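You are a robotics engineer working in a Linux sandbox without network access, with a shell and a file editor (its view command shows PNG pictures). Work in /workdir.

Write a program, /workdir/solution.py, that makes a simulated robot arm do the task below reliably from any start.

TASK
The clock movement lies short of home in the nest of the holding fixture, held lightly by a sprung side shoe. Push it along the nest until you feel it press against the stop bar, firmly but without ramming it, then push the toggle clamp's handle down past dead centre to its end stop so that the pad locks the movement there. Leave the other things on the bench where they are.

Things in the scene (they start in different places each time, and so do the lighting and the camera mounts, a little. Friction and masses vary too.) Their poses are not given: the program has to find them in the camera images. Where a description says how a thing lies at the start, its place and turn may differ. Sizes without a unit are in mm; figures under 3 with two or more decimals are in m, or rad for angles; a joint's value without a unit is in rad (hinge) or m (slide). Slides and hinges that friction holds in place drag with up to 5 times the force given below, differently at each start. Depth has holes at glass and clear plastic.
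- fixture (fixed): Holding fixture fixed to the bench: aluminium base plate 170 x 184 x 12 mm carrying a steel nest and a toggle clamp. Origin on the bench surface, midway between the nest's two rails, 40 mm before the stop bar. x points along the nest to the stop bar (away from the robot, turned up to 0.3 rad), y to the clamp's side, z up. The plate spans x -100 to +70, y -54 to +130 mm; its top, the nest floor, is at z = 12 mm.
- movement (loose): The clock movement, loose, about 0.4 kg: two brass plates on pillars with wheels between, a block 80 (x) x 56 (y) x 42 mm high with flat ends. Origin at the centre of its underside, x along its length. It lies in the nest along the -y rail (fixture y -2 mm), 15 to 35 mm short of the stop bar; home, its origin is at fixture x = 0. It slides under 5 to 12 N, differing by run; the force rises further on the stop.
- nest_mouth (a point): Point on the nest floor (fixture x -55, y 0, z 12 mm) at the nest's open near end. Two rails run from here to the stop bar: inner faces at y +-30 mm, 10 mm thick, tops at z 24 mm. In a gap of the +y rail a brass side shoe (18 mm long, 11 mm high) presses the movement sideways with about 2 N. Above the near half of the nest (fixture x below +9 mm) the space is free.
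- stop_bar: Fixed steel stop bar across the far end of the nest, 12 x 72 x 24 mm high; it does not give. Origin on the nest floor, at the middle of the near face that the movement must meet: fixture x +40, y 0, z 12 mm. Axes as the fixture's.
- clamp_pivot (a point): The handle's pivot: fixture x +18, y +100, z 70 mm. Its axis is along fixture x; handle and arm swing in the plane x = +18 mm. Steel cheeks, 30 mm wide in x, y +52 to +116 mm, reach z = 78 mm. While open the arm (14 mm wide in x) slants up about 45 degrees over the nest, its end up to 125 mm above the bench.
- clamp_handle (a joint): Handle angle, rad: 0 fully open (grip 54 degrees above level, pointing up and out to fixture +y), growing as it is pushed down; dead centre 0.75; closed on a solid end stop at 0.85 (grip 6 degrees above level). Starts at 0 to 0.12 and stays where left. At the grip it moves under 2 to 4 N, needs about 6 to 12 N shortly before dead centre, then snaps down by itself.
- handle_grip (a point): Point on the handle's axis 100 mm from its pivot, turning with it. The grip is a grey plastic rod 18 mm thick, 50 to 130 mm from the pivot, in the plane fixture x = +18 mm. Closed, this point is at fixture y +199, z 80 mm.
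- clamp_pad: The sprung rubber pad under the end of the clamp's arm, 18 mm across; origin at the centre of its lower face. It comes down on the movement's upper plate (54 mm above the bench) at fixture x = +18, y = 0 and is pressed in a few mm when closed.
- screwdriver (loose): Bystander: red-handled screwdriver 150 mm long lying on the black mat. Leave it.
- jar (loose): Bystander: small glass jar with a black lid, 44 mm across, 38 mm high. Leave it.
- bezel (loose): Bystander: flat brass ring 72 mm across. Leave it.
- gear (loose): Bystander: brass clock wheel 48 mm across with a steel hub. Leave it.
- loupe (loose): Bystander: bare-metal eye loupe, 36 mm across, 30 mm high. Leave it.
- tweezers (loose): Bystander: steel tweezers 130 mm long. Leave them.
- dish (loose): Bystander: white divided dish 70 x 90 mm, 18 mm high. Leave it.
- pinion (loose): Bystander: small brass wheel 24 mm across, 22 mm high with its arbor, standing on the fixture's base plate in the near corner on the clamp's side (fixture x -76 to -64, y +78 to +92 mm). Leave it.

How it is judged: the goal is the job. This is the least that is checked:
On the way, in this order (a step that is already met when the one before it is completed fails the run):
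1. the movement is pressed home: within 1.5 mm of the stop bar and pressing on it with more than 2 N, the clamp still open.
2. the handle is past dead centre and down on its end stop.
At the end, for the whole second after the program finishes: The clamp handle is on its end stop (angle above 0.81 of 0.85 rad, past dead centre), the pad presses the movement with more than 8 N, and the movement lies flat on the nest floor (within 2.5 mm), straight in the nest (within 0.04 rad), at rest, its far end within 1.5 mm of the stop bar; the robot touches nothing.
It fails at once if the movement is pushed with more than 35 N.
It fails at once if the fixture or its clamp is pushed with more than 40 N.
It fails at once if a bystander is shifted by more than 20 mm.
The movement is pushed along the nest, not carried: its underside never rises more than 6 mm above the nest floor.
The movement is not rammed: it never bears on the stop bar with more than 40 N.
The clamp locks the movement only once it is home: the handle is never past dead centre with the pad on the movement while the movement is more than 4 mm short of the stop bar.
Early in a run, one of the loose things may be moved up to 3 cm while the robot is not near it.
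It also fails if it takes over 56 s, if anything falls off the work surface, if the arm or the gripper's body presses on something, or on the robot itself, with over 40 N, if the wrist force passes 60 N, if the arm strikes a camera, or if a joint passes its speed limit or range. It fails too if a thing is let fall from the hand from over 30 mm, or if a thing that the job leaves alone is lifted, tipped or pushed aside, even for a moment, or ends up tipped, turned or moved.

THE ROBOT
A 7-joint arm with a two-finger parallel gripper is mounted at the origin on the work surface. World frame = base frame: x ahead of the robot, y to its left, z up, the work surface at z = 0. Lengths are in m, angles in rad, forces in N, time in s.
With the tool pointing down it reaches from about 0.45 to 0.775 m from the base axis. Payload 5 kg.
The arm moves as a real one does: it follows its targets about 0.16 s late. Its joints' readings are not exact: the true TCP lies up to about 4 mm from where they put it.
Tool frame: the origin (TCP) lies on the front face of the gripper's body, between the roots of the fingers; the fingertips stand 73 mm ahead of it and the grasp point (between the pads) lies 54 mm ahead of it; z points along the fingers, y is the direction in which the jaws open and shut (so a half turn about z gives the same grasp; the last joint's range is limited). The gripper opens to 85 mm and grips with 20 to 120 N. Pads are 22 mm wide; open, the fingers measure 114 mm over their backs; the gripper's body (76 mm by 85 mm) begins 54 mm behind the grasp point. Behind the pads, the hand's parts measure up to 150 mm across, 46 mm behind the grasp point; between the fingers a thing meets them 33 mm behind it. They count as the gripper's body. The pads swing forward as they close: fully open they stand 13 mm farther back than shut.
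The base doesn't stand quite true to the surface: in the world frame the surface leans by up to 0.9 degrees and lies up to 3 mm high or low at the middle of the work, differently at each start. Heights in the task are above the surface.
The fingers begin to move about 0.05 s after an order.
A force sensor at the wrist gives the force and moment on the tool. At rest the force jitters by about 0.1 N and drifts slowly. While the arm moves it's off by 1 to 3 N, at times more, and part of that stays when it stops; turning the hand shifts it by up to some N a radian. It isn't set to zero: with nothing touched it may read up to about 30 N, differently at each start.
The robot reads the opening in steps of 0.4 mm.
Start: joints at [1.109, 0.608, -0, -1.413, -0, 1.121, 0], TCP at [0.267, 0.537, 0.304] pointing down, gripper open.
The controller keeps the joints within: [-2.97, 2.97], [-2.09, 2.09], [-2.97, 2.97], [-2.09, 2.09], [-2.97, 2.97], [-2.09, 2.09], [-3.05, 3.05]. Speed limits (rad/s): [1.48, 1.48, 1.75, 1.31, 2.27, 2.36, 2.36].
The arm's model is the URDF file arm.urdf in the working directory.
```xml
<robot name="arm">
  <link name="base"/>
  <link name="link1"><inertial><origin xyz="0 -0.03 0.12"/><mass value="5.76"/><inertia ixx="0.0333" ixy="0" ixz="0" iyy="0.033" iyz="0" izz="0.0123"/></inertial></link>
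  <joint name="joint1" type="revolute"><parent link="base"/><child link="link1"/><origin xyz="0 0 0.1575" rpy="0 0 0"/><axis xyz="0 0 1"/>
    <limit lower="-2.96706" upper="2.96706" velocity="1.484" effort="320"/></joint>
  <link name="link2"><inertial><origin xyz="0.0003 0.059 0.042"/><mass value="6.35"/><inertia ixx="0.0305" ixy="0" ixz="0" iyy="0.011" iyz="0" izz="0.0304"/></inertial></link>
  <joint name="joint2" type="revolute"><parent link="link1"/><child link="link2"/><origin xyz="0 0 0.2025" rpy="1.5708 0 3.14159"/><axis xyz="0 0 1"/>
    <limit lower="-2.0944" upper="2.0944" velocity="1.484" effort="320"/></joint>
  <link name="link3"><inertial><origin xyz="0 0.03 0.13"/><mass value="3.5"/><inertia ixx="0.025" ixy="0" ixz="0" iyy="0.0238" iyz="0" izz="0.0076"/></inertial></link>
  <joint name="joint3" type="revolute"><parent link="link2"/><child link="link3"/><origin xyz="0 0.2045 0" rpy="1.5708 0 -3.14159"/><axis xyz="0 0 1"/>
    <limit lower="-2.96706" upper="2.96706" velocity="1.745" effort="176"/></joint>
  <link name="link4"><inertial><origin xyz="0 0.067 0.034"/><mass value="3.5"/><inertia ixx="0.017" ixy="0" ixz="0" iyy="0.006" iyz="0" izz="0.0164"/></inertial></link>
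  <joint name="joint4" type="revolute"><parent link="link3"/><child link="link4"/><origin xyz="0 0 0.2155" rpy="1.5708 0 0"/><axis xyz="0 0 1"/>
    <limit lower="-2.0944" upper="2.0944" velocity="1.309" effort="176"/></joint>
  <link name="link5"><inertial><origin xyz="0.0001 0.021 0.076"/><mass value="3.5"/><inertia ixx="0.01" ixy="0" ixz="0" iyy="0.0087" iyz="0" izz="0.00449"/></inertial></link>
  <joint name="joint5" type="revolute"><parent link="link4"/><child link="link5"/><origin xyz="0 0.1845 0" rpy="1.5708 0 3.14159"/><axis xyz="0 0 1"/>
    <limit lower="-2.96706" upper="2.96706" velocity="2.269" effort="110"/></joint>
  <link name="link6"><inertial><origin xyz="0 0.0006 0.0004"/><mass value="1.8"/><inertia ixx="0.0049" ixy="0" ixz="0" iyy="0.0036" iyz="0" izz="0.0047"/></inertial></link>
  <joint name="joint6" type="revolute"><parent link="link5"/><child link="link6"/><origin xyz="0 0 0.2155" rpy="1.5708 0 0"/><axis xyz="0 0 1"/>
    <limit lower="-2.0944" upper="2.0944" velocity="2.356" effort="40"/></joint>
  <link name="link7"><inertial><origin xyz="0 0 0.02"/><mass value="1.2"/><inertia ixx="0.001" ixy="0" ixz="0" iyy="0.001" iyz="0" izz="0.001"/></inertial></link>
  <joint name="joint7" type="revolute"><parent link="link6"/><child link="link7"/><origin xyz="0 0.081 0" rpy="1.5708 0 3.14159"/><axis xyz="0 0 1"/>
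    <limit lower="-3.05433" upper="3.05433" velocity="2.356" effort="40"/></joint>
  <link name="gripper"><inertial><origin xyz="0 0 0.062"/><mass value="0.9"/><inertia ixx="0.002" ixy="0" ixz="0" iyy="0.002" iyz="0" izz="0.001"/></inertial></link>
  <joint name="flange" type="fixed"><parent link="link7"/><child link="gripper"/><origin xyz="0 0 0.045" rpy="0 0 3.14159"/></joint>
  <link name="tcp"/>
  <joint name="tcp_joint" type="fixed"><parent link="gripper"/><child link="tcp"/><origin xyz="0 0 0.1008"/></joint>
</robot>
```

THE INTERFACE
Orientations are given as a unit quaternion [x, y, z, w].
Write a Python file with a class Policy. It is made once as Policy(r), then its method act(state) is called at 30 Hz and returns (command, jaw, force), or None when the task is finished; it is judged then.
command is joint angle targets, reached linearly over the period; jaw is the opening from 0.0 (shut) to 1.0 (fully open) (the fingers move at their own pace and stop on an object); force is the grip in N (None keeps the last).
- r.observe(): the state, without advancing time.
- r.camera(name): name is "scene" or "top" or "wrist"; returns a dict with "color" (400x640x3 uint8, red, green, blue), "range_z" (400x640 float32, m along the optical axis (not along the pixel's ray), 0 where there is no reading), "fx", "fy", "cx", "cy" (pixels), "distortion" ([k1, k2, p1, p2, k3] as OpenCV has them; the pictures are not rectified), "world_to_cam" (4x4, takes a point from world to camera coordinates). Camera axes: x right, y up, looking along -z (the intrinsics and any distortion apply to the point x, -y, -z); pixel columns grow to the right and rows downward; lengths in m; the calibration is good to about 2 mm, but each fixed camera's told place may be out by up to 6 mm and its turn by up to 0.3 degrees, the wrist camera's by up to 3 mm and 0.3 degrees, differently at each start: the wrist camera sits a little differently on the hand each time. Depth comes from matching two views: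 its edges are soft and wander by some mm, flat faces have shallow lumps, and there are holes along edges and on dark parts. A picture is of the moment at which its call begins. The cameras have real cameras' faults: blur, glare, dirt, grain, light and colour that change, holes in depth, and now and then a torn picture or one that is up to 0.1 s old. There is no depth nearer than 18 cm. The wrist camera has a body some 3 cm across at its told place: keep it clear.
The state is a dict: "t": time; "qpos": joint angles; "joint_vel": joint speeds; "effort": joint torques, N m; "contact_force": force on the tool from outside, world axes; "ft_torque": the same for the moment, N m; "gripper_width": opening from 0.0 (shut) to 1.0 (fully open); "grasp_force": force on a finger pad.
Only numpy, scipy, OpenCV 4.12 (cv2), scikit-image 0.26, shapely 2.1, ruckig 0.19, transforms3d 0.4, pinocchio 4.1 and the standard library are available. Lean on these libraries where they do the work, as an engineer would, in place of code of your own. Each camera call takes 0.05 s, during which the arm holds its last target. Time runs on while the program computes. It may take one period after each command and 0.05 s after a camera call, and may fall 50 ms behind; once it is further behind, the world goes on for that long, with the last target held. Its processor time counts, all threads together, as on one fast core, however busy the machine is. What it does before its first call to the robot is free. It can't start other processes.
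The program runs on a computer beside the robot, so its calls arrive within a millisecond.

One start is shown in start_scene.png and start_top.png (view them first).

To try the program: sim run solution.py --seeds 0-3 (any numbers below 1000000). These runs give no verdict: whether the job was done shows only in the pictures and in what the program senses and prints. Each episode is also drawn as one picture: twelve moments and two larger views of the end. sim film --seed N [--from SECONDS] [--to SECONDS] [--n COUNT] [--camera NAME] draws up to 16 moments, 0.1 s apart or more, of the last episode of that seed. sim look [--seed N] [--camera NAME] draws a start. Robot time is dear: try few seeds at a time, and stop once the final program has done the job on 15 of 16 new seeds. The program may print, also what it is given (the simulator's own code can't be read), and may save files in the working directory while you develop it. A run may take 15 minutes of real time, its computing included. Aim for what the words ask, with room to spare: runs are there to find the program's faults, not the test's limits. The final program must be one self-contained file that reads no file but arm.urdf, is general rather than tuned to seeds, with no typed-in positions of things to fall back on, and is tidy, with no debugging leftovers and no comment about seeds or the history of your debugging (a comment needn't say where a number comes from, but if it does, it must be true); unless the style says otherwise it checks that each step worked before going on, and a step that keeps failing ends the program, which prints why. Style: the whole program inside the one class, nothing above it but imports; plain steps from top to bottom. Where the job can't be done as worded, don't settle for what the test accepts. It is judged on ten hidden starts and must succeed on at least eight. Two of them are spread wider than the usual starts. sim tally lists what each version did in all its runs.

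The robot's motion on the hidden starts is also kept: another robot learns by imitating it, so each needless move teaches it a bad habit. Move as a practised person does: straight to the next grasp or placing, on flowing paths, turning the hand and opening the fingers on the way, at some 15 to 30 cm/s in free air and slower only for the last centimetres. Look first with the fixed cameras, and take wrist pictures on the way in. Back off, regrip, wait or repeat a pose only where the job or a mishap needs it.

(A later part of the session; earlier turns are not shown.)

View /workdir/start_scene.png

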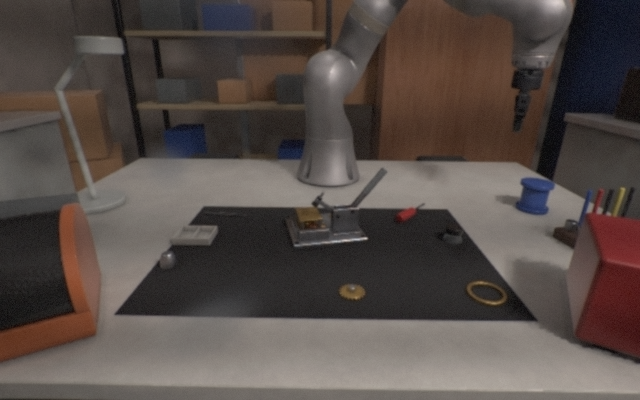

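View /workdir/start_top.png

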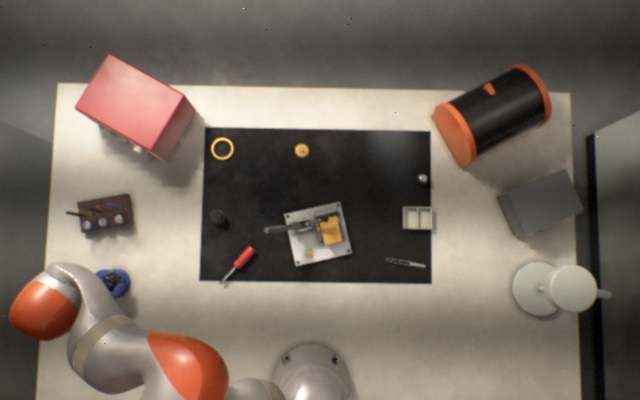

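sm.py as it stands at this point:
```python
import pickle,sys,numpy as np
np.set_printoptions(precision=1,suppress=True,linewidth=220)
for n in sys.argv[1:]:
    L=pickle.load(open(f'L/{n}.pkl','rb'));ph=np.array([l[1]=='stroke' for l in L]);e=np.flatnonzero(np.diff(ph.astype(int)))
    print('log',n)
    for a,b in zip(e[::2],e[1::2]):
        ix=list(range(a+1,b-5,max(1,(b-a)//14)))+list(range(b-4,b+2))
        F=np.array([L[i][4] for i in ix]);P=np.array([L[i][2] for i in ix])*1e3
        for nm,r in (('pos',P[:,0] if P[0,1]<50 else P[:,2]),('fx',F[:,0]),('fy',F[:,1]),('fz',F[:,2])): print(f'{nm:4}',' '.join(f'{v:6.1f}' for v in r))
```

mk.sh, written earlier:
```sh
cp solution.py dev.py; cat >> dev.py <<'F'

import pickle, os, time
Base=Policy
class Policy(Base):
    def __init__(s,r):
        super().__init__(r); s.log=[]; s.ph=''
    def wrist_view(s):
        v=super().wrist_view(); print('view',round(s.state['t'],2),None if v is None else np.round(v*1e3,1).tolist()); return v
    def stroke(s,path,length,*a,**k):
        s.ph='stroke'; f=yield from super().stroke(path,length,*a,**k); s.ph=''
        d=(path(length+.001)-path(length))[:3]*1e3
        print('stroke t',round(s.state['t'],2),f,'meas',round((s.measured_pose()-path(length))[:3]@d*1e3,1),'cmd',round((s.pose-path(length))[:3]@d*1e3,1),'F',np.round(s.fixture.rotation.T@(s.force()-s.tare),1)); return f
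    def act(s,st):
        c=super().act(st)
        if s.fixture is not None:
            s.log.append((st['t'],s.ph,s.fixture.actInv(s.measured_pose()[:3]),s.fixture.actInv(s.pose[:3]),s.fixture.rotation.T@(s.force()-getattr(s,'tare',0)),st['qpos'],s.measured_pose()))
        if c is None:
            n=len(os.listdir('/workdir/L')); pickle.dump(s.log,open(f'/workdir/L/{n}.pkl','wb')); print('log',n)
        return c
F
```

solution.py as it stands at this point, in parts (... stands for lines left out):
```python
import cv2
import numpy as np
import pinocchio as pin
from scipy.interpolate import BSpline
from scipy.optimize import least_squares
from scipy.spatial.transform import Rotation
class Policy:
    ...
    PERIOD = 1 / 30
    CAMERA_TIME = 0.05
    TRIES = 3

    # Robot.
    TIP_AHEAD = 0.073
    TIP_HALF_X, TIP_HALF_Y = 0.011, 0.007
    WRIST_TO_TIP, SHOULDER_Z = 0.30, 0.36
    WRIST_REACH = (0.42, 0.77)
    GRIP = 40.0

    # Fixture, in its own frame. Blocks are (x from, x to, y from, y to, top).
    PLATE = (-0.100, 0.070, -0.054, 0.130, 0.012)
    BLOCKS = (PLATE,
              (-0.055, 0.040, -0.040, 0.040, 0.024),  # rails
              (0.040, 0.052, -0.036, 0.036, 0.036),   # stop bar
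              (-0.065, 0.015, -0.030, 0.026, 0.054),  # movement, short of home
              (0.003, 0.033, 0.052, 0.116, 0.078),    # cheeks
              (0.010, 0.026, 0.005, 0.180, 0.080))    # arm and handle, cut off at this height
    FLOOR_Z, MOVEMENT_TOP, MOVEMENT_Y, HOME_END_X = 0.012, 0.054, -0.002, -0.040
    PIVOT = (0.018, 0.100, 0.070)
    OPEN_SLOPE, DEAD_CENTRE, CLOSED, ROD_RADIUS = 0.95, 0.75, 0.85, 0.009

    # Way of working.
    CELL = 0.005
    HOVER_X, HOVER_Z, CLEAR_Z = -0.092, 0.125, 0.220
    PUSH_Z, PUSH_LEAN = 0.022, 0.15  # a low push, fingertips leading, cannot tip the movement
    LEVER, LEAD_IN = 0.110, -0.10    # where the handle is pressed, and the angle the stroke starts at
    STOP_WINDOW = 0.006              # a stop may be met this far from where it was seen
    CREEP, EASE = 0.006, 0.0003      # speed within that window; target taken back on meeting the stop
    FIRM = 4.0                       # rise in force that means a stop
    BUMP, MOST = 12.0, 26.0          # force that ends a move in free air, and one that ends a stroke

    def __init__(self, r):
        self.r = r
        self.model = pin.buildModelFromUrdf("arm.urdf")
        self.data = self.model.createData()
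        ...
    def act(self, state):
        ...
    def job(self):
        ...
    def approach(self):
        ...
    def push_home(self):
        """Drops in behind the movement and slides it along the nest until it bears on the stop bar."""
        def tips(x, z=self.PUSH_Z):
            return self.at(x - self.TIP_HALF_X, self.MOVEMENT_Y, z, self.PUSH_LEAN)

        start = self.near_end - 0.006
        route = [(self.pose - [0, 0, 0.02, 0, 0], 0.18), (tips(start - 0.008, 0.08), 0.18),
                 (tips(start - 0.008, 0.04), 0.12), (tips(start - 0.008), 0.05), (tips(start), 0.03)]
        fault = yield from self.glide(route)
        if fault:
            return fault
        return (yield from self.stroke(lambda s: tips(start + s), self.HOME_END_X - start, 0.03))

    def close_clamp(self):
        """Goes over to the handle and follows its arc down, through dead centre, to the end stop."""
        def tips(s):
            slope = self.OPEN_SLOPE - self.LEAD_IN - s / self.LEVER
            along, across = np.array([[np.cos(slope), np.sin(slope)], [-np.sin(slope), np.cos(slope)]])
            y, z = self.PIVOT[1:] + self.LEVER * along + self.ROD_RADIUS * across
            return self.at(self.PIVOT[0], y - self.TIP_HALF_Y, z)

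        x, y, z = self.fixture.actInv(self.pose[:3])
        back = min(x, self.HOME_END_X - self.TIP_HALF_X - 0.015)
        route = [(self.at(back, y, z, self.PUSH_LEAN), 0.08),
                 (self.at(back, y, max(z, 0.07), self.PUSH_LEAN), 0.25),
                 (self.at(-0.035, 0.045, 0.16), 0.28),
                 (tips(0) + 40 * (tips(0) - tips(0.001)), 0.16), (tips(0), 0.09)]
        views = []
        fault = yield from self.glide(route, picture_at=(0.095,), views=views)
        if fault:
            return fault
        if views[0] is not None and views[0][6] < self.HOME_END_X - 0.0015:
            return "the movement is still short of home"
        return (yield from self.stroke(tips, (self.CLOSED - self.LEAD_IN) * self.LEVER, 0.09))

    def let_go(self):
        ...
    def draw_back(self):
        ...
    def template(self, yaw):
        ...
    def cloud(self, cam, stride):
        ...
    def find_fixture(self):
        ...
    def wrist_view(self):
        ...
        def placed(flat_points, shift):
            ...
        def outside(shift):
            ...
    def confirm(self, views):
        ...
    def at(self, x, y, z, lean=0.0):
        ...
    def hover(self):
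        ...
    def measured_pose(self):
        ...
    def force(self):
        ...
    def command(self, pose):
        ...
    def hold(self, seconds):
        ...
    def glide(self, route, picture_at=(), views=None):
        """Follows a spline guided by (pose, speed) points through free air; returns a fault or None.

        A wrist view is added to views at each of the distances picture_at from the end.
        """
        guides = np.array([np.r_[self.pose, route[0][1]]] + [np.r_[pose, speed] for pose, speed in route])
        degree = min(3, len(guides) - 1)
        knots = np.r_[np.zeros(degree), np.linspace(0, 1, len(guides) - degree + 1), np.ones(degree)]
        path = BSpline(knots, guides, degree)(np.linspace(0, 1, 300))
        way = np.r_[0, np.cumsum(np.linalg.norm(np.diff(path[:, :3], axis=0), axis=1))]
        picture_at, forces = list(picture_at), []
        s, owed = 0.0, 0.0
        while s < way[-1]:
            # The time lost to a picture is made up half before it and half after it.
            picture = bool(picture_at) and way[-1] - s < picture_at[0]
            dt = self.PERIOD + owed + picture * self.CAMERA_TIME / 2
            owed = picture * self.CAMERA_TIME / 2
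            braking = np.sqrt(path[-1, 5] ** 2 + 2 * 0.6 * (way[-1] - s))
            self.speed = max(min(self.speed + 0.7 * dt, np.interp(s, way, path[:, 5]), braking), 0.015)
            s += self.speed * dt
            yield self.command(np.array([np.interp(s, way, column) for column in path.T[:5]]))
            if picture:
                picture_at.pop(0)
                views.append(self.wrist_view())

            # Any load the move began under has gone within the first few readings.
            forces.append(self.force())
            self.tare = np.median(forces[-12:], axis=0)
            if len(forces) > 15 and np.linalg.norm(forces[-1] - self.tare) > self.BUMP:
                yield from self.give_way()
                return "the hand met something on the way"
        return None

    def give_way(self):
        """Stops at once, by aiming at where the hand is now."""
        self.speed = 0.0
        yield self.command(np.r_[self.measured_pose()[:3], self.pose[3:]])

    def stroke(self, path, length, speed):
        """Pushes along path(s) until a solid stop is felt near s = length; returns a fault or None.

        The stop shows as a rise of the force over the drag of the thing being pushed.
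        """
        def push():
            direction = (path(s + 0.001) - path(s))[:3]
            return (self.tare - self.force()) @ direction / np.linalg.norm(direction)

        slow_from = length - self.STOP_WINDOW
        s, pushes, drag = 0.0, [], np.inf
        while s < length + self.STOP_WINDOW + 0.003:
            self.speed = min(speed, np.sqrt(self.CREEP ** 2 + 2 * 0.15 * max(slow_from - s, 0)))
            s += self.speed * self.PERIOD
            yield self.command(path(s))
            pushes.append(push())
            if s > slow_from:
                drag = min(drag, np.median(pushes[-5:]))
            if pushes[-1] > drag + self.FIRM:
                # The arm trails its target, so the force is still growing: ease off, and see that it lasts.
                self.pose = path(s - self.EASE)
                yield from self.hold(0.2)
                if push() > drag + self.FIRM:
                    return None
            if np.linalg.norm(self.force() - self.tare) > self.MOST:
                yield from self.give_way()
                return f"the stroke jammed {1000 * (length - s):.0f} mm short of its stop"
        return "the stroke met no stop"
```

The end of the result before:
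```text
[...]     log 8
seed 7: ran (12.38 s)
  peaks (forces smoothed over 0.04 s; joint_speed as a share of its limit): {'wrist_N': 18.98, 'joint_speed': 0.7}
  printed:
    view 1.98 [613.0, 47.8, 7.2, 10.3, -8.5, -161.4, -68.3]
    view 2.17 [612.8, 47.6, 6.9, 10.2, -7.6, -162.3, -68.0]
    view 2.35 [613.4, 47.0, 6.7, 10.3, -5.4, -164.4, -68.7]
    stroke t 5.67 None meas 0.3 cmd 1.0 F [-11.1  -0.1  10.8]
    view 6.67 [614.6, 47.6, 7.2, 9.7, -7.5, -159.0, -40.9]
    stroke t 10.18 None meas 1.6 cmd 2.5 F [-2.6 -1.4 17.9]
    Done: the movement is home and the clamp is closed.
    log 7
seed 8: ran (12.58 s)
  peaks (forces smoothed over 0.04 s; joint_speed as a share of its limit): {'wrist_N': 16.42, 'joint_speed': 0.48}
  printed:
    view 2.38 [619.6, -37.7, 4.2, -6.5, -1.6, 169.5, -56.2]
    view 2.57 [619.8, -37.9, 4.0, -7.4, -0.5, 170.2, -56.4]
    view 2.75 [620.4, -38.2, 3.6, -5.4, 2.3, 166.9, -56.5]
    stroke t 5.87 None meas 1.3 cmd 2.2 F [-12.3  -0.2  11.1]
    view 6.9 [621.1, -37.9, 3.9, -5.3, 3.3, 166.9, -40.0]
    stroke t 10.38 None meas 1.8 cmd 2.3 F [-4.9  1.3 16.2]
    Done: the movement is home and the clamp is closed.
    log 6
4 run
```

```bash
cd /workdir; python3 - <<'E'
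s=open('solution.py').read()
def rep(a,b):
    global s
    assert a in s,a
    s=s.replace(a,b)
rep("(0.42, 0.77)","(0.42, 0.795)")
rep("self.HOME_END_X - 0.0015","self.HOME_END_X - 0.0025")
rep("    GRIP = 40.0\n","    JOINT_SPEED_SHARE = 0.6\n    GRIP = 40.0\n")
rep("s, owed = 0.0, 0.0","s, owed, allowed = 0.0, 0.0, np.inf")
rep('''            self.speed = max(min(self.speed + 0.7 * dt, np.interp(s, way, path[:, 5]), braking), 0.015)
            s += self.speed * dt
            yield self.command(np.array([np.interp(s, way, column) for column in path.T[:5]]))
''','''            self.speed = max(min(self.speed + 0.7 * dt, np.interp(s, way, path[:, 5]), braking, allowed), 0.015)
            s += self.speed * dt
            before = self.q
            yield self.command(np.array([np.interp(s, way, column) for column in path.T[:5]]))
            share = np.max(np.abs(self.q - before) / self.model.velocityLimit) / dt
            allowed = self.speed * self.JOINT_SPEED_SHARE / max(share, 1e-6)
''')
open('solution.py','w').write(s)
E
python3 off.py | grep -v Done | tail -n +9; sh mk.sh; cp dev.py fault.py; cat >> fault.py <<'E'

Dev=Policy
class Policy(Dev):
    """Injected faults: poor pictures on the way in, a push that stops short, a failed clamp stroke."""
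    nv=ns=0
    def wrist_view(s):
        s.nv+=1; v=super().wrist_view(); return None if s.nv<3 else v
    def stroke(s,path,length,speed):
        s.ns+=1
        if s.ns==1:
            yield from super().stroke(path,length-0.016,speed); return None
        if s.ns==3:
            return (yield from super().stroke(path,length-0.06,speed))
        return (yield from super().stroke(path,length,speed))
E
sim run fault.py --seeds 9
```

```text
0.46 -0.26 -0.45 11.766666666666667 [0.49 0.3  0.   0.61 0.05 0.43 0.17] 223 -0.0 0.15
0.46 -0.26 0.45 12.066666666666666 [0.53 0.37 0.   0.42 0.24 0.23 0.39] 76 -0.1 0.15
0.46 0 -0.45 10.833333333333334 [0.65 0.36 0.   0.75 0.22 0.4  0.31] 195 -0.2 0.1
0.46 0 0.45 11.1 [0.5  0.35 0.   0.53 0.1  0.26 0.3 ] 12 -0.19 0.09
0.46 0.18 -0.45 10.2 [0.33 0.31 0.   0.81 0.28 0.37 0.47] 176 -0.0 0.15
0.46 0.18 0.45 10.466666666666667 [0.48 0.37 0.   0.58 0.03 0.43 0.18] 184 -0.09 0.11
0.49 -0.26 -0.45 11.8 [0.48 0.31 0.   0.64 0.03 0.42 0.15] 224 -0.0 0.15
0.49 -0.26 0.45 12.066666666666666 [0.48 0.35 0.   0.4  0.22 0.23 0.34] 56 -0.0 0.15
0.49 0 -0.45 10.833333333333334 [0.6  0.36 0.   0.77 0.18 0.43 0.23] 195 -0.08 0.12
0.49 0 0.45 11.133333333333333 [0.52 0.34 0.   0.49 0.19 0.36 0.3 ] 63 -0.08 0.1
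0.49 0.18 -0.45 10.266666666666667 [0.34 0.28 0.   0.83 0.25 0.37 0.44] 178 -0.0 0.15
0.49 0.18 0.45 10.5 [0.47 0.36 0.   0.58 0.07 0.42 0.18] 185 -0.0 0.15
0.68 -0.26 -0.45 12.066666666666666 [0.37 0.3  0.   0.84 0.02 0.42 0.08] 231 -0.0 0.15
0.68 -0.26 0.45 12.233333333333333 [0.39 0.32 0.   0.34 0.14 0.23 0.22] 42 -0.0 0.15
0.68 0 -0.45 11.266666666666667 [0.34 0.3  0.   0.85 0.11 0.41 0.16] 207 -0.0 0.15
0.68 0 0.45 11.366666666666667 [0.38 0.29 0.   0.43 0.12 0.34 0.2 ] 211 -0.0 0.15
0.68 0.18 -0.45 11.0 [0.33 0.32 0.   0.86 0.17 0.37 0.3 ] 194 -0.0 0.36
0.68 0.18 0.45 10.833333333333334 [0.35 0.27 0.   0.71 0.05 0.39 0.15] 195 -0.0 0.15
0.72 -0.26 -0.45 12.3 [0.36 0.31 0.   0.85 0.03 0.41 0.08] 235 -0.0 0.15
0.72 -0.26 0.45 12.3 [0.38 0.35 0.   0.43 0.13 0.24 0.2 ] 98 -0.0 0.15
0.72 0 -0.45 11.566666666666666 [0.34 0.31 0.   0.86 0.1  0.4  0.16] 212 -0.0 0.21
0.72 0 0.45 11.433333333333334 [0.37 0.3  0.   0.47 0.1  0.34 0.19] 213 -0.0 0.15
0.72 0.18 -0.45 11.133333333333333 [0.33 0.34 0.   0.88 0.27 0.37 0.29] 200 -0.0 0.54
0.72 0.18 0.45 10.933333333333334 [0.35 0.26 0.   0.8  0.05 0.39 0.15] 198 -0.0 0.15
seed 9: ran (30.7 s)
  peaks (forces smoothed over 0.04 s; joint_speed as a share of its limit): {'wrist_N': 27.65, 'joint_speed': 0.46}
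  printed:
    view 2.18 [494.6, -30.6, 4.0, -9.4, 2.9, 161.3, -59.3]
    view 2.37 [494.6, -30.2, 3.9, -9.6, 1.6, 166.1, -60.0]
    view 2.55 [495.1, -30.6, 3.5, -9.3, 5.8, 166.7, -60.4]
    view 2.8 [494.9, -31.1, 3.4, -7.0, 5.6, 166.0, -60.0]
    stroke t 6.52 the stroke met no stop meas 8.0 cmd 9.2 F [-0.3  0.7 -0.3]
    view 7.48 [494.8, -30.2, 3.7, -8.6, 2.0, 168.1, -45.5]
    Trying again: the movement is still short of home.
    view 10.87 [494.9, -31.1, 3.4, -8.1, 5.8, 164.8, -45.8]
    view 11.12 [494.9, -31.3, 3.4, -7.7, 6.0, 164.1, -45.6]
    stroke t 13.53 None meas -1.5 cmd -0.7 F [-8.7 -1.   2.7]
    view 14.53 [495.1, -30.5, 3.4, -6.4, 5.9, 167.9, -40.3]
    stroke t 18.25 the stroke met no stop meas 8.1 cmd 9.2 F [-2.4 -0.6  9. ]
    Trying again: the stroke met no stop.
    view 21.52 [494.9, -31.3, 3.2, -6.9, 7.7, 166.1, -39.5]
    view 21.77 [494.7, -31.3, 3.3, -7.2, 5.9, 163.2, -39.5]
    stroke t 23.92 None meas -1.4 cmd -0.6 F [-9.4 -1.1  6.8]
    view 24.92 [495.0, -30.2, 3.5, -7.4, 4.6, 170.7, -40.7]
    stroke t 28.5 None meas 2.4 cmd 2.9 F [-5.9  5.2 25.7]
    Done: the movement is home and the clamp is closed.
    log 9
seed 9 drawn, picture: /workdir/pics/film_26_9.png
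1 run
```

View /workdir/pics/film_26_9.png

```bash
cd /workdir; python3 sm.py 9 | tail -8; python3 - <<'E'
s=open('solution.py').read()
def rep(a,b):
    global s
    assert a in s,a
    s=s.replace(a,b)
rep('''    CREEP, EASE = 0.006, 0.0003      # speed within that window; target taken back on meeting the stop
''','''    CREEP = 0.006                    # speed within that window
''')
rep('''        return (yield from self.stroke(lambda s: tips(start + s), self.HOME_END_X - start, 0.03))''',
'''        length = self.HOME_END_X - start
        return (yield from self.stroke("movement", lambda s: tips(start + s), length, speed=0.03, ease=0.0003))''')
rep('''        return (yield from self.stroke(tips, (self.CLOSED - self.LEAD_IN) * self.LEVER, 0.09))''',
'''        length = (self.CLOSED - self.LEAD_IN) * self.LEVER
        return (yield from self.stroke("handle", tips, length, speed=0.09, ease=0.0006))''')
rep("def stroke(self, path, length, speed):","def stroke(self, thing, path, length, speed, ease):")
rep("self.EASE","ease")
rep('''                if push() > drag + self.FIRM:
''','''                if push() > drag + self.FIRM:
                    print(f"The {thing} is on its stop, {1000 * (s - ease - length):+.1f} mm from where expected: "
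                          f"{push():.1f} N against {drag:.1f} N of drag.")
''')
rep('f"the stroke jammed','f"the {thing} jammed')
rep('"the stroke met no stop"','f"the {thing} met no stop"')
rep("OPEN_SLOPE, DEAD_CENTRE, CLOSED, ROD_RADIUS = 0.95, 0.75, 0.85, 0.009","OPEN_SLOPE, CLOSED, ROD_RADIUS = 0.95, 0.85, 0.009")
open('solution.py','w').write(s)
E
cat solution.py
```

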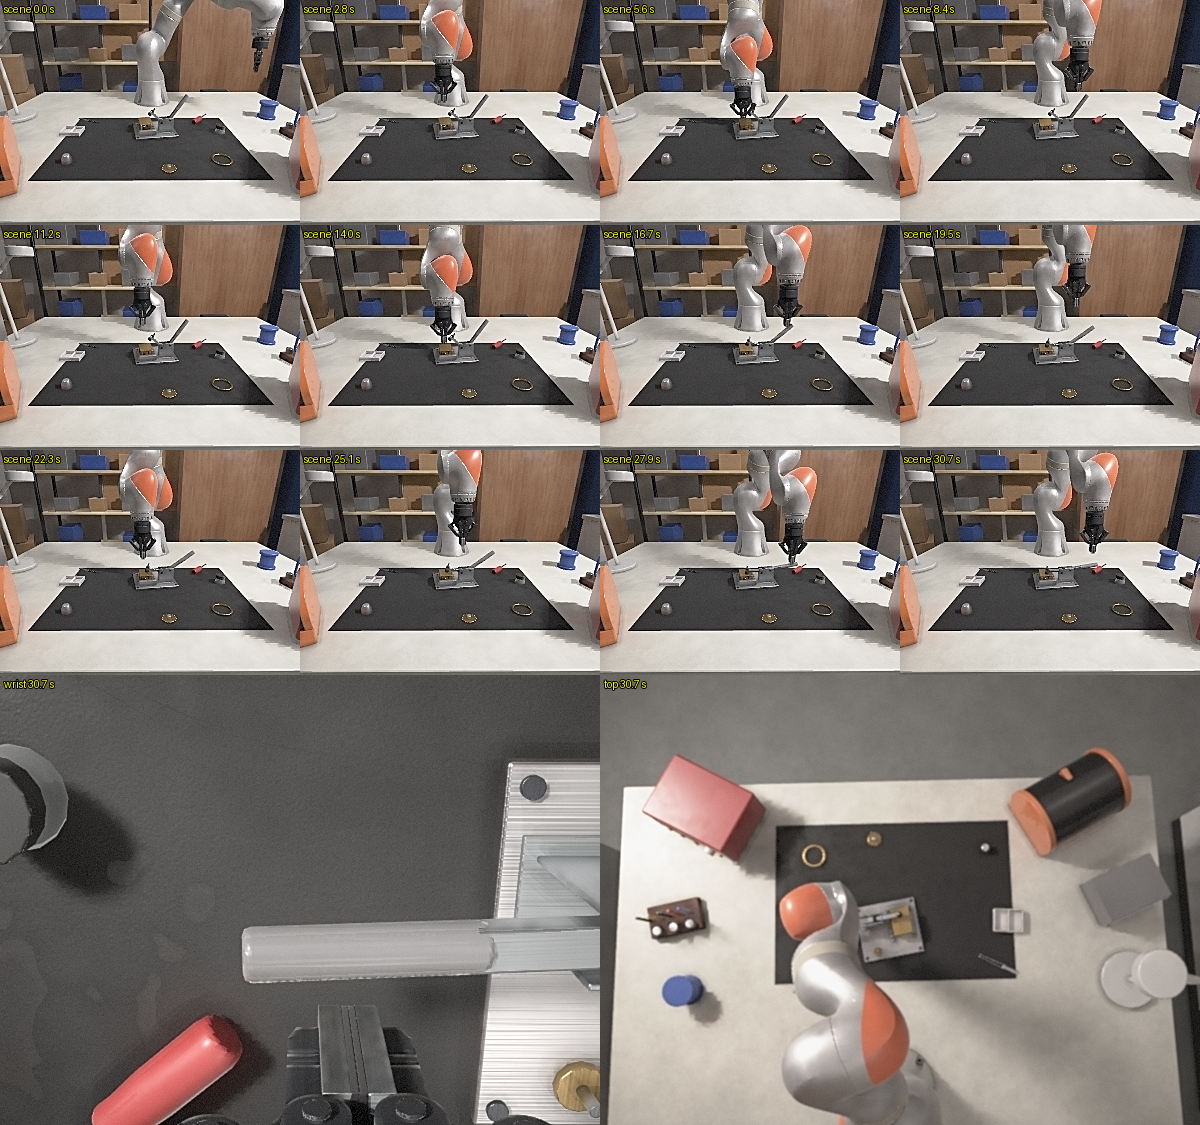

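```text
pos   -60.9  -58.9  -57.5  -56.6  -56.0  -55.5  -55.1  -54.6  -54.2  -53.8  -53.4  -53.0  -52.7  -52.5  -52.5  -52.4  -52.4  -52.4  -52.4
fx     -0.3   -0.2    0.6    0.0   -0.2   -0.0    0.0    0.2    0.5    0.1    0.4    0.4   -2.0   -6.9   -8.2   -8.9   -9.0   -9.3   -9.4
fy     -0.1    0.8    1.0   -0.1   -0.1   -0.0    0.2    0.3    0.3    0.4    0.2    0.3   -0.2   -0.8   -1.1   -1.1   -1.3   -1.0   -1.1
fz      0.3   -0.9   -0.4    0.6    0.3    0.3    0.2    0.4    0.2    0.4    0.5    0.5    0.9    4.3    5.4    6.3    6.5    6.9    6.8
pos   174.4  167.7  158.3  146.4  132.6  117.5  104.9   97.7   95.3   94.1   92.9   91.7   90.5   89.3   88.1   87.9   87.8   87.7   87.7   87.7   87.7
fx      0.1    0.3   -0.8    0.0   -1.5   -1.0   -2.6   -1.8   -2.0   -2.3   -1.6   -1.8   -1.8   -2.1   -2.1   -4.0   -4.7   -5.5   -5.7   -5.9   -5.9
fy     -0.0   -0.2   -0.1   -0.2   -2.5    1.7    3.6    5.3    4.7    5.1    5.1    5.5    5.6    5.8    6.2    5.8    5.4    5.2    5.2    5.1    5.2
fz     -0.0   -0.9   -1.3   -1.2    8.7   11.2   10.2    8.7    8.7    8.5    8.3    7.9    7.1    7.0    9.6   18.8   22.9   24.7   25.4   25.5   25.7
import cv2
import numpy as np
import pinocchio as pin
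from scipy.interpolate import BSpline
from scipy.optimize import least_squares
from scipy.spatial.transform import Rotation


class Policy:
    """Pushes the clock movement home and closes the toggle clamp, both with shut fingertips.

    Steps are generators that yield one command per period. A hand pose is
    (x, y, z, yaw, lean): the fingertips' place in the world, the hand's heading,
    and how far the fingertips lead the wrist along that heading.
    """

    PERIOD = 1 / 30
    CAMERA_TIME = 0.05
    TRIES = 3

    # Robot.
    TIP_AHEAD = 0.073
    TIP_HALF_X, TIP_HALF_Y = 0.011, 0.007
    WRIST_TO_TIP, SHOULDER_Z = 0.30, 0.36
    WRIST_REACH = (0.42, 0.795)
    JOINT_SPEED_SHARE = 0.6
    GRIP = 40.0

    # Fixture, in its own frame. Blocks are (x from, x to, y from, y to, top).
    PLATE = (-0.100, 0.070, -0.054, 0.130, 0.012)
    BLOCKS = (PLATE,
              (-0.055, 0.040, -0.040, 0.040, 0.024),  # rails
              (0.040, 0.052, -0.036, 0.036, 0.036),   # stop bar
              (-0.065, 0.015, -0.030, 0.026, 0.054),  # movement, short of home
              (0.003, 0.033, 0.052, 0.116, 0.078),    # cheeks
              (0.010, 0.026, 0.005, 0.180, 0.080))    # arm and handle, cut off at this height
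    FLOOR_Z, MOVEMENT_TOP, MOVEMENT_Y, HOME_END_X = 0.012, 0.054, -0.002, -0.040
    PIVOT = (0.018, 0.100, 0.070)
    OPEN_SLOPE, CLOSED, ROD_RADIUS = 0.95, 0.85, 0.009

    # Way of working.
    CELL = 0.005
    HOVER_X, HOVER_Z, CLEAR_Z = -0.092, 0.125, 0.220
    PUSH_Z, PUSH_LEAN = 0.022, 0.15  # a low push, fingertips leading, cannot tip the movement
    LEVER, LEAD_IN = 0.110, -0.10    # where the handle is pressed, and the angle the stroke starts at
    STOP_WINDOW = 0.006              # a stop may be met this far from where it was seen
    CREEP = 0.006                    # speed within that window
    FIRM = 4.0                       # rise in force that means a stop
    BUMP, MOST = 12.0, 26.0          # force that ends a move in free air, and one that ends a stroke

    def __init__(self, r):
        self.r = r
        self.model = pin.buildModelFromUrdf("arm.urdf")
        self.data = self.model.createData()
        self.tcp = self.model.getFrameId("tcp")
        self.templates = {yaw: self.template(yaw) for yaw in np.arange(-0.6, 0.61, 0.04)}
        self.fixture = None      # pose of the fixture in the world
        self.near_end = None     # fixture x of the movement's near end
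        self.tare = np.zeros(3)  # force reading with nothing touched
        self.steps = self.job()

    def act(self, state):
        self.state = state
        try:
            return next(self.steps, None)
        except RuntimeError as reason:
            print(f"Stopped: {reason}.")
            return None

    # ---------------------------------------------------------------- the job

    def job(self):
        self.q = np.array(self.state["qpos"])
        self.pose = self.measured_pose()
        self.speed = 0.0

        self.find_fixture()
        yield from self.approach()
        for tries_left in reversed(range(self.TRIES)):
            fault = (yield from self.push_home()) or (yield from self.close_clamp())
            if fault is None:
                break
            yield from self.draw_back()
            if not tries_left:
                raise RuntimeError(f"{fault}, at the last of {self.TRIES} tries")
            print(f"Trying again: {fault}.")
            yield from self.confirm([])
        yield from self.let_go()
        print("Done: the movement is home and the clamp is closed.")

    def approach(self):
        """Swings round to above the nest's mouth, taking wrist pictures on the way in."""
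        hover = self.hover()
        above = self.at(self.HOVER_X, 0.02, self.CLEAR_Z - 0.01, self.PUSH_LEAN)
        midway = (self.pose + above) / 2
        radius = (np.hypot(*self.pose[:2]) + np.hypot(*above[:2])) / 2
        midway[:2] *= radius / np.hypot(*midway[:2])
        views = []
        fault = yield from self.glide([(midway, 0.30), (above, 0.28), (hover, 0.18)],
                                      picture_at=(0.09, 0.05, 0.01), views=views)
        if fault:
            raise RuntimeError(fault)
        yield from self.confirm(views)

    def push_home(self):
        """Drops in behind the movement and slides it along the nest until it bears on the stop bar."""
        def tips(x, z=self.PUSH_Z):
            return self.at(x - self.TIP_HALF_X, self.MOVEMENT_Y, z, self.PUSH_LEAN)

        start = self.near_end - 0.006
        route = [(self.pose - [0, 0, 0.02, 0, 0], 0.18), (tips(start - 0.008, 0.08), 0.18),
                 (tips(start - 0.008, 0.04), 0.12), (tips(start - 0.008), 0.05), (tips(start), 0.03)]
        fault = yield from self.glide(route)
        if fault:
            return fault
        length = self.HOME_END_X - start
        return (yield from self.stroke("movement", lambda s: tips(start + s), length, speed=0.03, ease=0.0003))

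    def close_clamp(self):
        """Goes over to the handle and follows its arc down, through dead centre, to the end stop."""
        def tips(s):
            slope = self.OPEN_SLOPE - self.LEAD_IN - s / self.LEVER
            along, across = np.array([[np.cos(slope), np.sin(slope)], [-np.sin(slope), np.cos(slope)]])
            y, z = self.PIVOT[1:] + self.LEVER * along + self.ROD_RADIUS * across
            return self.at(self.PIVOT[0], y - self.TIP_HALF_Y, z)

        x, y, z = self.fixture.actInv(self.pose[:3])
        back = min(x, self.HOME_END_X - self.TIP_HALF_X - 0.015)
        route = [(self.at(back, y, z, self.PUSH_LEAN), 0.08),
                 (self.at(back, y, max(z, 0.07), self.PUSH_LEAN), 0.25),
                 (self.at(-0.035, 0.045, 0.16), 0.28),
                 (tips(0) + 40 * (tips(0) - tips(0.001)), 0.16), (tips(0), 0.09)]
        views = []
        fault = yield from self.glide(route, picture_at=(0.095,), views=views)
        if fault:
            return fault
        if views[0] is not None and views[0][6] < self.HOME_END_X - 0.0025:
            return "the movement is still short of home"
        length = (self.CLOSED - self.LEAD_IN) * self.LEVER
        return (yield from self.stroke("handle", tips, length, speed=0.09, ease=0.0006))

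    def let_go(self):
        """Lifts clear of the handle."""
        fault = yield from self.glide([(self.pose + [0, 0, 0.025, 0, 0], 0.20),
                                       (self.pose + [0, 0, 0.05, 0, 0], 0.0)])
        if fault:
            raise RuntimeError(fault)
        yield from self.hold(0.2)

    def draw_back(self):
        """Returns to above the nest's mouth, passing over the clamp if the hand is on its side."""
        x, y, z = self.fixture.actInv(self.pose[:3])
        if y < self.PIVOT[1] / 2:
            route = [(self.at(x - 0.012, y, z, self.PUSH_LEAN), 0.05),
                     (self.at(x - 0.012, y, self.HOVER_Z, self.PUSH_LEAN), 0.20)]
        else:
            route = [(self.at(x, y - 0.015, self.CLEAR_Z), 0.10),
                     (self.at(self.HOVER_X, y, self.CLEAR_Z), 0.25),
                     (self.at(self.HOVER_X, self.MOVEMENT_Y, self.CLEAR_Z), 0.25)]
        fault = yield from self.glide(route + [(self.hover(), 0.0)])
        if fault:
            raise RuntimeError(f"{fault} while drawing back")

    # ---------------------------------------------------------------- seeing

    def template(self, yaw):
        """Height map of the fixture turned by yaw, with its origin in the middle cell."""
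        cells = np.arange(-40, 41) * self.CELL
        points = np.stack(np.meshgrid(cells, cells, indexing="ij"), axis=-1)
        x, y = np.moveaxis(points @ pin.rpy.rpyToMatrix(0, 0, yaw)[:2, :2], -1, 0)
        heights = np.zeros(x.shape, np.float32)
        for x0, x1, y0, y1, top in self.BLOCKS:
            heights[(x > x0) & (x < x1) & (y > y0) & (y < y1)] = top
        return cv2.GaussianBlur(heights, (3, 3), 0)

    def cloud(self, cam, stride):
        """World points of every stride-th pixel of a depth picture."""
        depth = cam["range_z"][::stride, ::stride]
        rows, cols = np.nonzero(depth > 0)
        if len(rows) == 0:
            return np.empty((0, 3))
        matrix = np.array([[cam["fx"], 0, cam["cx"]], [0, cam["fy"], cam["cy"]], [0, 0, 1]])
        pixels = np.c_[cols, rows][:, None] * float(stride)
        x, y = cv2.undistortPoints(pixels, matrix, np.asarray(cam["distortion"]))[:, 0].T
        points = np.c_[x, -y, -np.ones(len(x))] * depth[rows, cols, None]
        to_world = np.linalg.inv(cam["world_to_cam"])
        return points @ to_world[:3, :3].T + to_world[:3, 3]

    def find_fixture(self):
        """Finds the fixture roughly, by its shape in the top camera's height map of the work area."""
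        xs, ys = np.arange(0.2, 1.0, self.CELL), np.arange(-0.5, 0.5, self.CELL)
        for _ in range(self.TRIES):
            points = self.cloud(self.r.camera("top"), 1)
            cell = np.rint((points[:, :2] - [xs[0], ys[0]]) / self.CELL).astype(int)
            inside = np.all((cell >= 0) & (cell < [len(xs), len(ys)]), axis=1)
            if not inside.any():
                continue
            index, z = cell[inside] @ [len(ys), 1], points[inside, 2]
            bench = np.median(z)
            total = np.bincount(index, np.clip(z - bench, -0.01, self.BLOCKS[-1][4]), len(xs) * len(ys))
            heights = total / np.maximum(np.bincount(index, minlength=len(total)), 1)
            heights = heights.reshape(len(xs), len(ys)).astype(np.float32)
            matches = []
            for yaw, template in self.templates.items():
                _, score, _, (j, i) = cv2.minMaxLoc(cv2.matchTemplate(heights, template, cv2.TM_CCOEFF_NORMED))
                matches.append((score, xs[i + len(template) // 2], ys[j + len(template) // 2], yaw))
            score, x, y, yaw = max(matches)
            if score > 0.6:
                self.fixture = pin.SE3(pin.rpy.rpyToMatrix(0, 0, yaw), np.array([x, y, bench]))
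                return
        raise RuntimeError("the top camera does not show the fixture")

    def wrist_view(self):
        """Measures (fixture x, y, z, roll, pitch, yaw, movement's near end), or None from a poor picture."""
        near, _, right, left, _ = self.PLATE
        cam = self.r.camera("wrist")
        eye = self.fixture.actInv(np.linalg.inv(cam["world_to_cam"])[:3, 3])
        points = (self.cloud(cam, 2) - self.fixture.translation) @ self.fixture.rotation
        x, y, _ = points.T
        points = points[(x > near - 0.035) & (x < 0) & (y > right - 0.035) & (y < left + 0.035)]

        # The plate's top gives height and tilt.
        x, y, z = points.T
        floor = points[(x > near + 0.015) & (y > right + 0.02) & (y < left - 0.02) & (z < 0.04)][::4]
        if len(floor) < 200:
            return None
        basis = np.c_[floor[:, :2], np.ones(len(floor))]
        plane = np.array([0, 0, np.percentile(floor[:, 2], 35)])
        for tolerance in (0.004, 0.002, 0.0012):
            flat = np.abs(basis @ plane - floor[:, 2]) < tolerance
            plane = np.linalg.lstsq(basis[flat], floor[flat, 2], rcond=None)[0]
        height = z - points[:, :2] @ plane[:2] - plane[2] + self.FLOOR_Z

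        # The plate's outline gives place and turn. Depth is smeared along the rays that graze
        # the edge, so points halfway down it are slid back up their rays to the plate's top.
        def placed(flat_points, shift):
            return ((flat_points - shift[:2]) @ pin.rpy.rpyToMatrix(0, 0, shift[2])[:2, :2]).T

        def outside(shift):
            x, y = placed(rim, shift)
            return np.maximum(near - x, np.maximum(right - y, y - left))

        halfway = np.abs(height - self.FLOOR_Z / 2) < 0.0025
        rays = eye - points[halfway]
        rim = (points[halfway] + rays * (self.FLOOR_Z - height[halfway, None]) / rays[:, 2:])[:, :2]
        if len(rim) < 80:
            return None
        shift = np.zeros(3)
        for scale in (0.005, 0.001):
            shift = least_squares(outside, shift, loss="cauchy", f_scale=scale, x_scale=[1, 1, 10], max_nfev=12).x
        x, y = placed(rim[np.abs(outside(shift)) < 0.002], shift)
        on_front = np.count_nonzero(x < near + 0.002)
        if len(x) < 0.4 * len(rim) or min(on_front, len(x) - on_front) < 25:
            return None

        # The movement's upper plate gives its near end.
        x, y = placed(points[np.abs(height - self.MOVEMENT_TOP) < 0.003, :2], shift)
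        x = x[np.abs(y - self.MOVEMENT_Y) < 0.02]
        if len(x) < 200:
            return None
        found = self.fixture * pin.SE3(pin.rpy.rpyToMatrix(plane[1], -plane[0], 0), np.zeros(3))
        found = found * pin.SE3(pin.rpy.rpyToMatrix(0, 0, shift[2]), np.r_[shift[:2], plane[2] - self.FLOOR_Z])
        return np.r_[found.translation, pin.rpy.matrixToRpy(found.rotation), np.percentile(x, 0.5)]

    def confirm(self, views):
        """Adopts the mean of wrist views that agree; if none do, stands still and takes more."""
        tolerance = [0.003, 0.003, 0.002, 0.02, 0.02, 0.02, 0.003]
        for _ in range(2 * self.TRIES):
            good = [view for view in views if view is not None]
            groups = [[b for b in good if np.all(np.abs(a - b) < tolerance)] for a in good]
            group = max(groups, key=len, default=[])
            if len(group) >= 2:
                mean = np.mean(group, axis=0)
                self.fixture = pin.SE3(pin.rpy.rpyToMatrix(mean[3:6]), mean[:3])
                self.near_end = mean[6]
                return
            yield from self.hold(0.2)
            views.append(self.wrist_view())
        raise RuntimeError("the wrist pictures give no steady view of the fixture and the movement")

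    # ---------------------------------------------------------------- moving

    def at(self, x, y, z, lean=0.0):
        """Hand pose with the fingertips at a point of the fixture, heading along the nest."""
        yaw = pin.rpy.matrixToRpy(self.fixture.rotation)[2]
        return np.r_[self.fixture.act(np.array([x, y, z])), yaw, lean]

    def hover(self):
        return self.at(self.HOVER_X, self.MOVEMENT_Y, self.HOVER_Z, self.PUSH_LEAN)

    def measured_pose(self):
        pin.framesForwardKinematics(self.model, self.data, np.array(self.state["qpos"]))
        hand = self.data.oMf[self.tcp]
        _, pitch, yaw = pin.rpy.matrixToRpy(hand.rotation)
        return np.r_[hand.act(np.array([0, 0, self.TIP_AHEAD])), yaw, -pitch]

    def force(self):
        return np.array(self.state["contact_force"])

    def command(self, pose):
        """Command for a hand pose; the lean gives way where the wrist would be out of reach."""
        self.pose = pose
        wrist_height = pose[2] + self.WRIST_TO_TIP - self.SHOULDER_Z
        nearest, farthest = np.sqrt(np.square(self.WRIST_REACH) - wrist_height ** 2)
        radius = np.hypot(*pose[:2])
        inward = self.WRIST_TO_TIP * max(np.cos(pose[3] - np.arctan2(pose[1], pose[0])), 0.5)
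        lean = np.clip(pose[4], (radius - farthest) / inward, (radius - nearest) / inward)
        turn = Rotation.from_euler("ZYX", [pose[3], -lean, np.pi]).as_matrix()
        goal = pin.SE3(turn, pose[:3] - self.TIP_AHEAD * turn[:, 2])
        used = [0, 1, 3, 4, 5, 6]  # the third joint stays still, which keeps the elbow up
        q = self.q.copy()
        for _ in range(4):
            pin.framesForwardKinematics(self.model, self.data, q)
            error = pin.log(self.data.oMf[self.tcp].actInv(goal)).vector
            jacobian = pin.computeFrameJacobian(self.model, self.data, q, self.tcp)[:, used]
            q[used] += np.linalg.solve(jacobian.T @ jacobian + 1e-5 * np.eye(6), jacobian.T @ error)
        if np.linalg.norm(error) > 0.002 or np.any(np.abs(q) > self.model.upperPositionLimit - 0.01):
            raise RuntimeError("the next pose is out of the arm's reach")
        self.q = q
        return q, 0.0, self.GRIP

    def hold(self, seconds):
        self.speed = 0.0
        for _ in range(round(seconds / self.PERIOD)):
            yield self.command(self.pose)

    def glide(self, route, picture_at=(), views=None):
        """Follows a spline guided by (pose, speed) points through free air; returns a fault or None.

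        A wrist view is added to views at each of the distances picture_at from the end.
        """
        guides = np.array([np.r_[self.pose, route[0][1]]] + [np.r_[pose, speed] for pose, speed in route])
        degree = min(3, len(guides) - 1)
        knots = np.r_[np.zeros(degree), np.linspace(0, 1, len(guides) - degree + 1), np.ones(degree)]
        path = BSpline(knots, guides, degree)(np.linspace(0, 1, 300))
        way = np.r_[0, np.cumsum(np.linalg.norm(np.diff(path[:, :3], axis=0), axis=1))]
        picture_at, forces = list(picture_at), []
        s, owed, allowed = 0.0, 0.0, np.inf
        while s < way[-1]:
            # The time lost to a picture is made up half before it and half after it.
            picture = bool(picture_at) and way[-1] - s < picture_at[0]
            dt = self.PERIOD + owed + picture * self.CAMERA_TIME / 2
            owed = picture * self.CAMERA_TIME / 2
            braking = np.sqrt(path[-1, 5] ** 2 + 2 * 0.6 * (way[-1] - s))
            self.speed = max(min(self.speed + 0.7 * dt, np.interp(s, way, path[:, 5]), braking, allowed), 0.015)
            s += self.speed * dt
            before = self.q
            yield self.command(np.array([np.interp(s, way, column) for column in path.T[:5]]))
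            share = np.max(np.abs(self.q - before) / self.model.velocityLimit) / dt
            allowed = self.speed * self.JOINT_SPEED_SHARE / max(share, 1e-6)
            if picture:
                picture_at.pop(0)
                views.append(self.wrist_view())

            # Any load the move began under has gone within the first few readings.
            forces.append(self.force())
            self.tare = np.median(forces[-12:], axis=0)
            if len(forces) > 15 and np.linalg.norm(forces[-1] - self.tare) > self.BUMP:
                yield from self.give_way()
                return "the hand met something on the way"
        return None

    def give_way(self):
        """Stops at once, by aiming at where the hand is now."""
        self.speed = 0.0
        yield self.command(np.r_[self.measured_pose()[:3], self.pose[3:]])

    def stroke(self, thing, path, length, speed, ease):
        """Pushes along path(s) until a solid stop is felt near s = length; returns a fault or None.

        The stop shows as a rise of the force over the drag of the thing being pushed.
        """
        def push():
            direction = (path(s + 0.001) - path(s))[:3]
            return (self.tare - self.force()) @ direction / np.linalg.norm(direction)

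        slow_from = length - self.STOP_WINDOW
        s, pushes, drag = 0.0, [], np.inf
        while s < length + self.STOP_WINDOW + 0.003:
            self.speed = min(speed, np.sqrt(self.CREEP ** 2 + 2 * 0.15 * max(slow_from - s, 0)))
            s += self.speed * self.PERIOD
            yield self.command(path(s))
            pushes.append(push())
            if s > slow_from:
                drag = min(drag, np.median(pushes[-5:]))
            if pushes[-1] > drag + self.FIRM:
                # The arm trails its target, so the force is still growing: ease off, and see that it lasts.
                self.pose = path(s - ease)
                yield from self.hold(0.2)
                if push() > drag + self.FIRM:
                    print(f"The {thing} is on its stop, {1000 * (s - ease - length):+.1f} mm from where expected: "
                          f"{push():.1f} N against {drag:.1f} N of drag.")
                    return None
            if np.linalg.norm(self.force() - self.tare) > self.MOST:
                yield from self.give_way()
                return f"the {thing} jammed {1000 * (length - s):.0f} mm short of its stop"
        return f"the {thing} met no stop"
```

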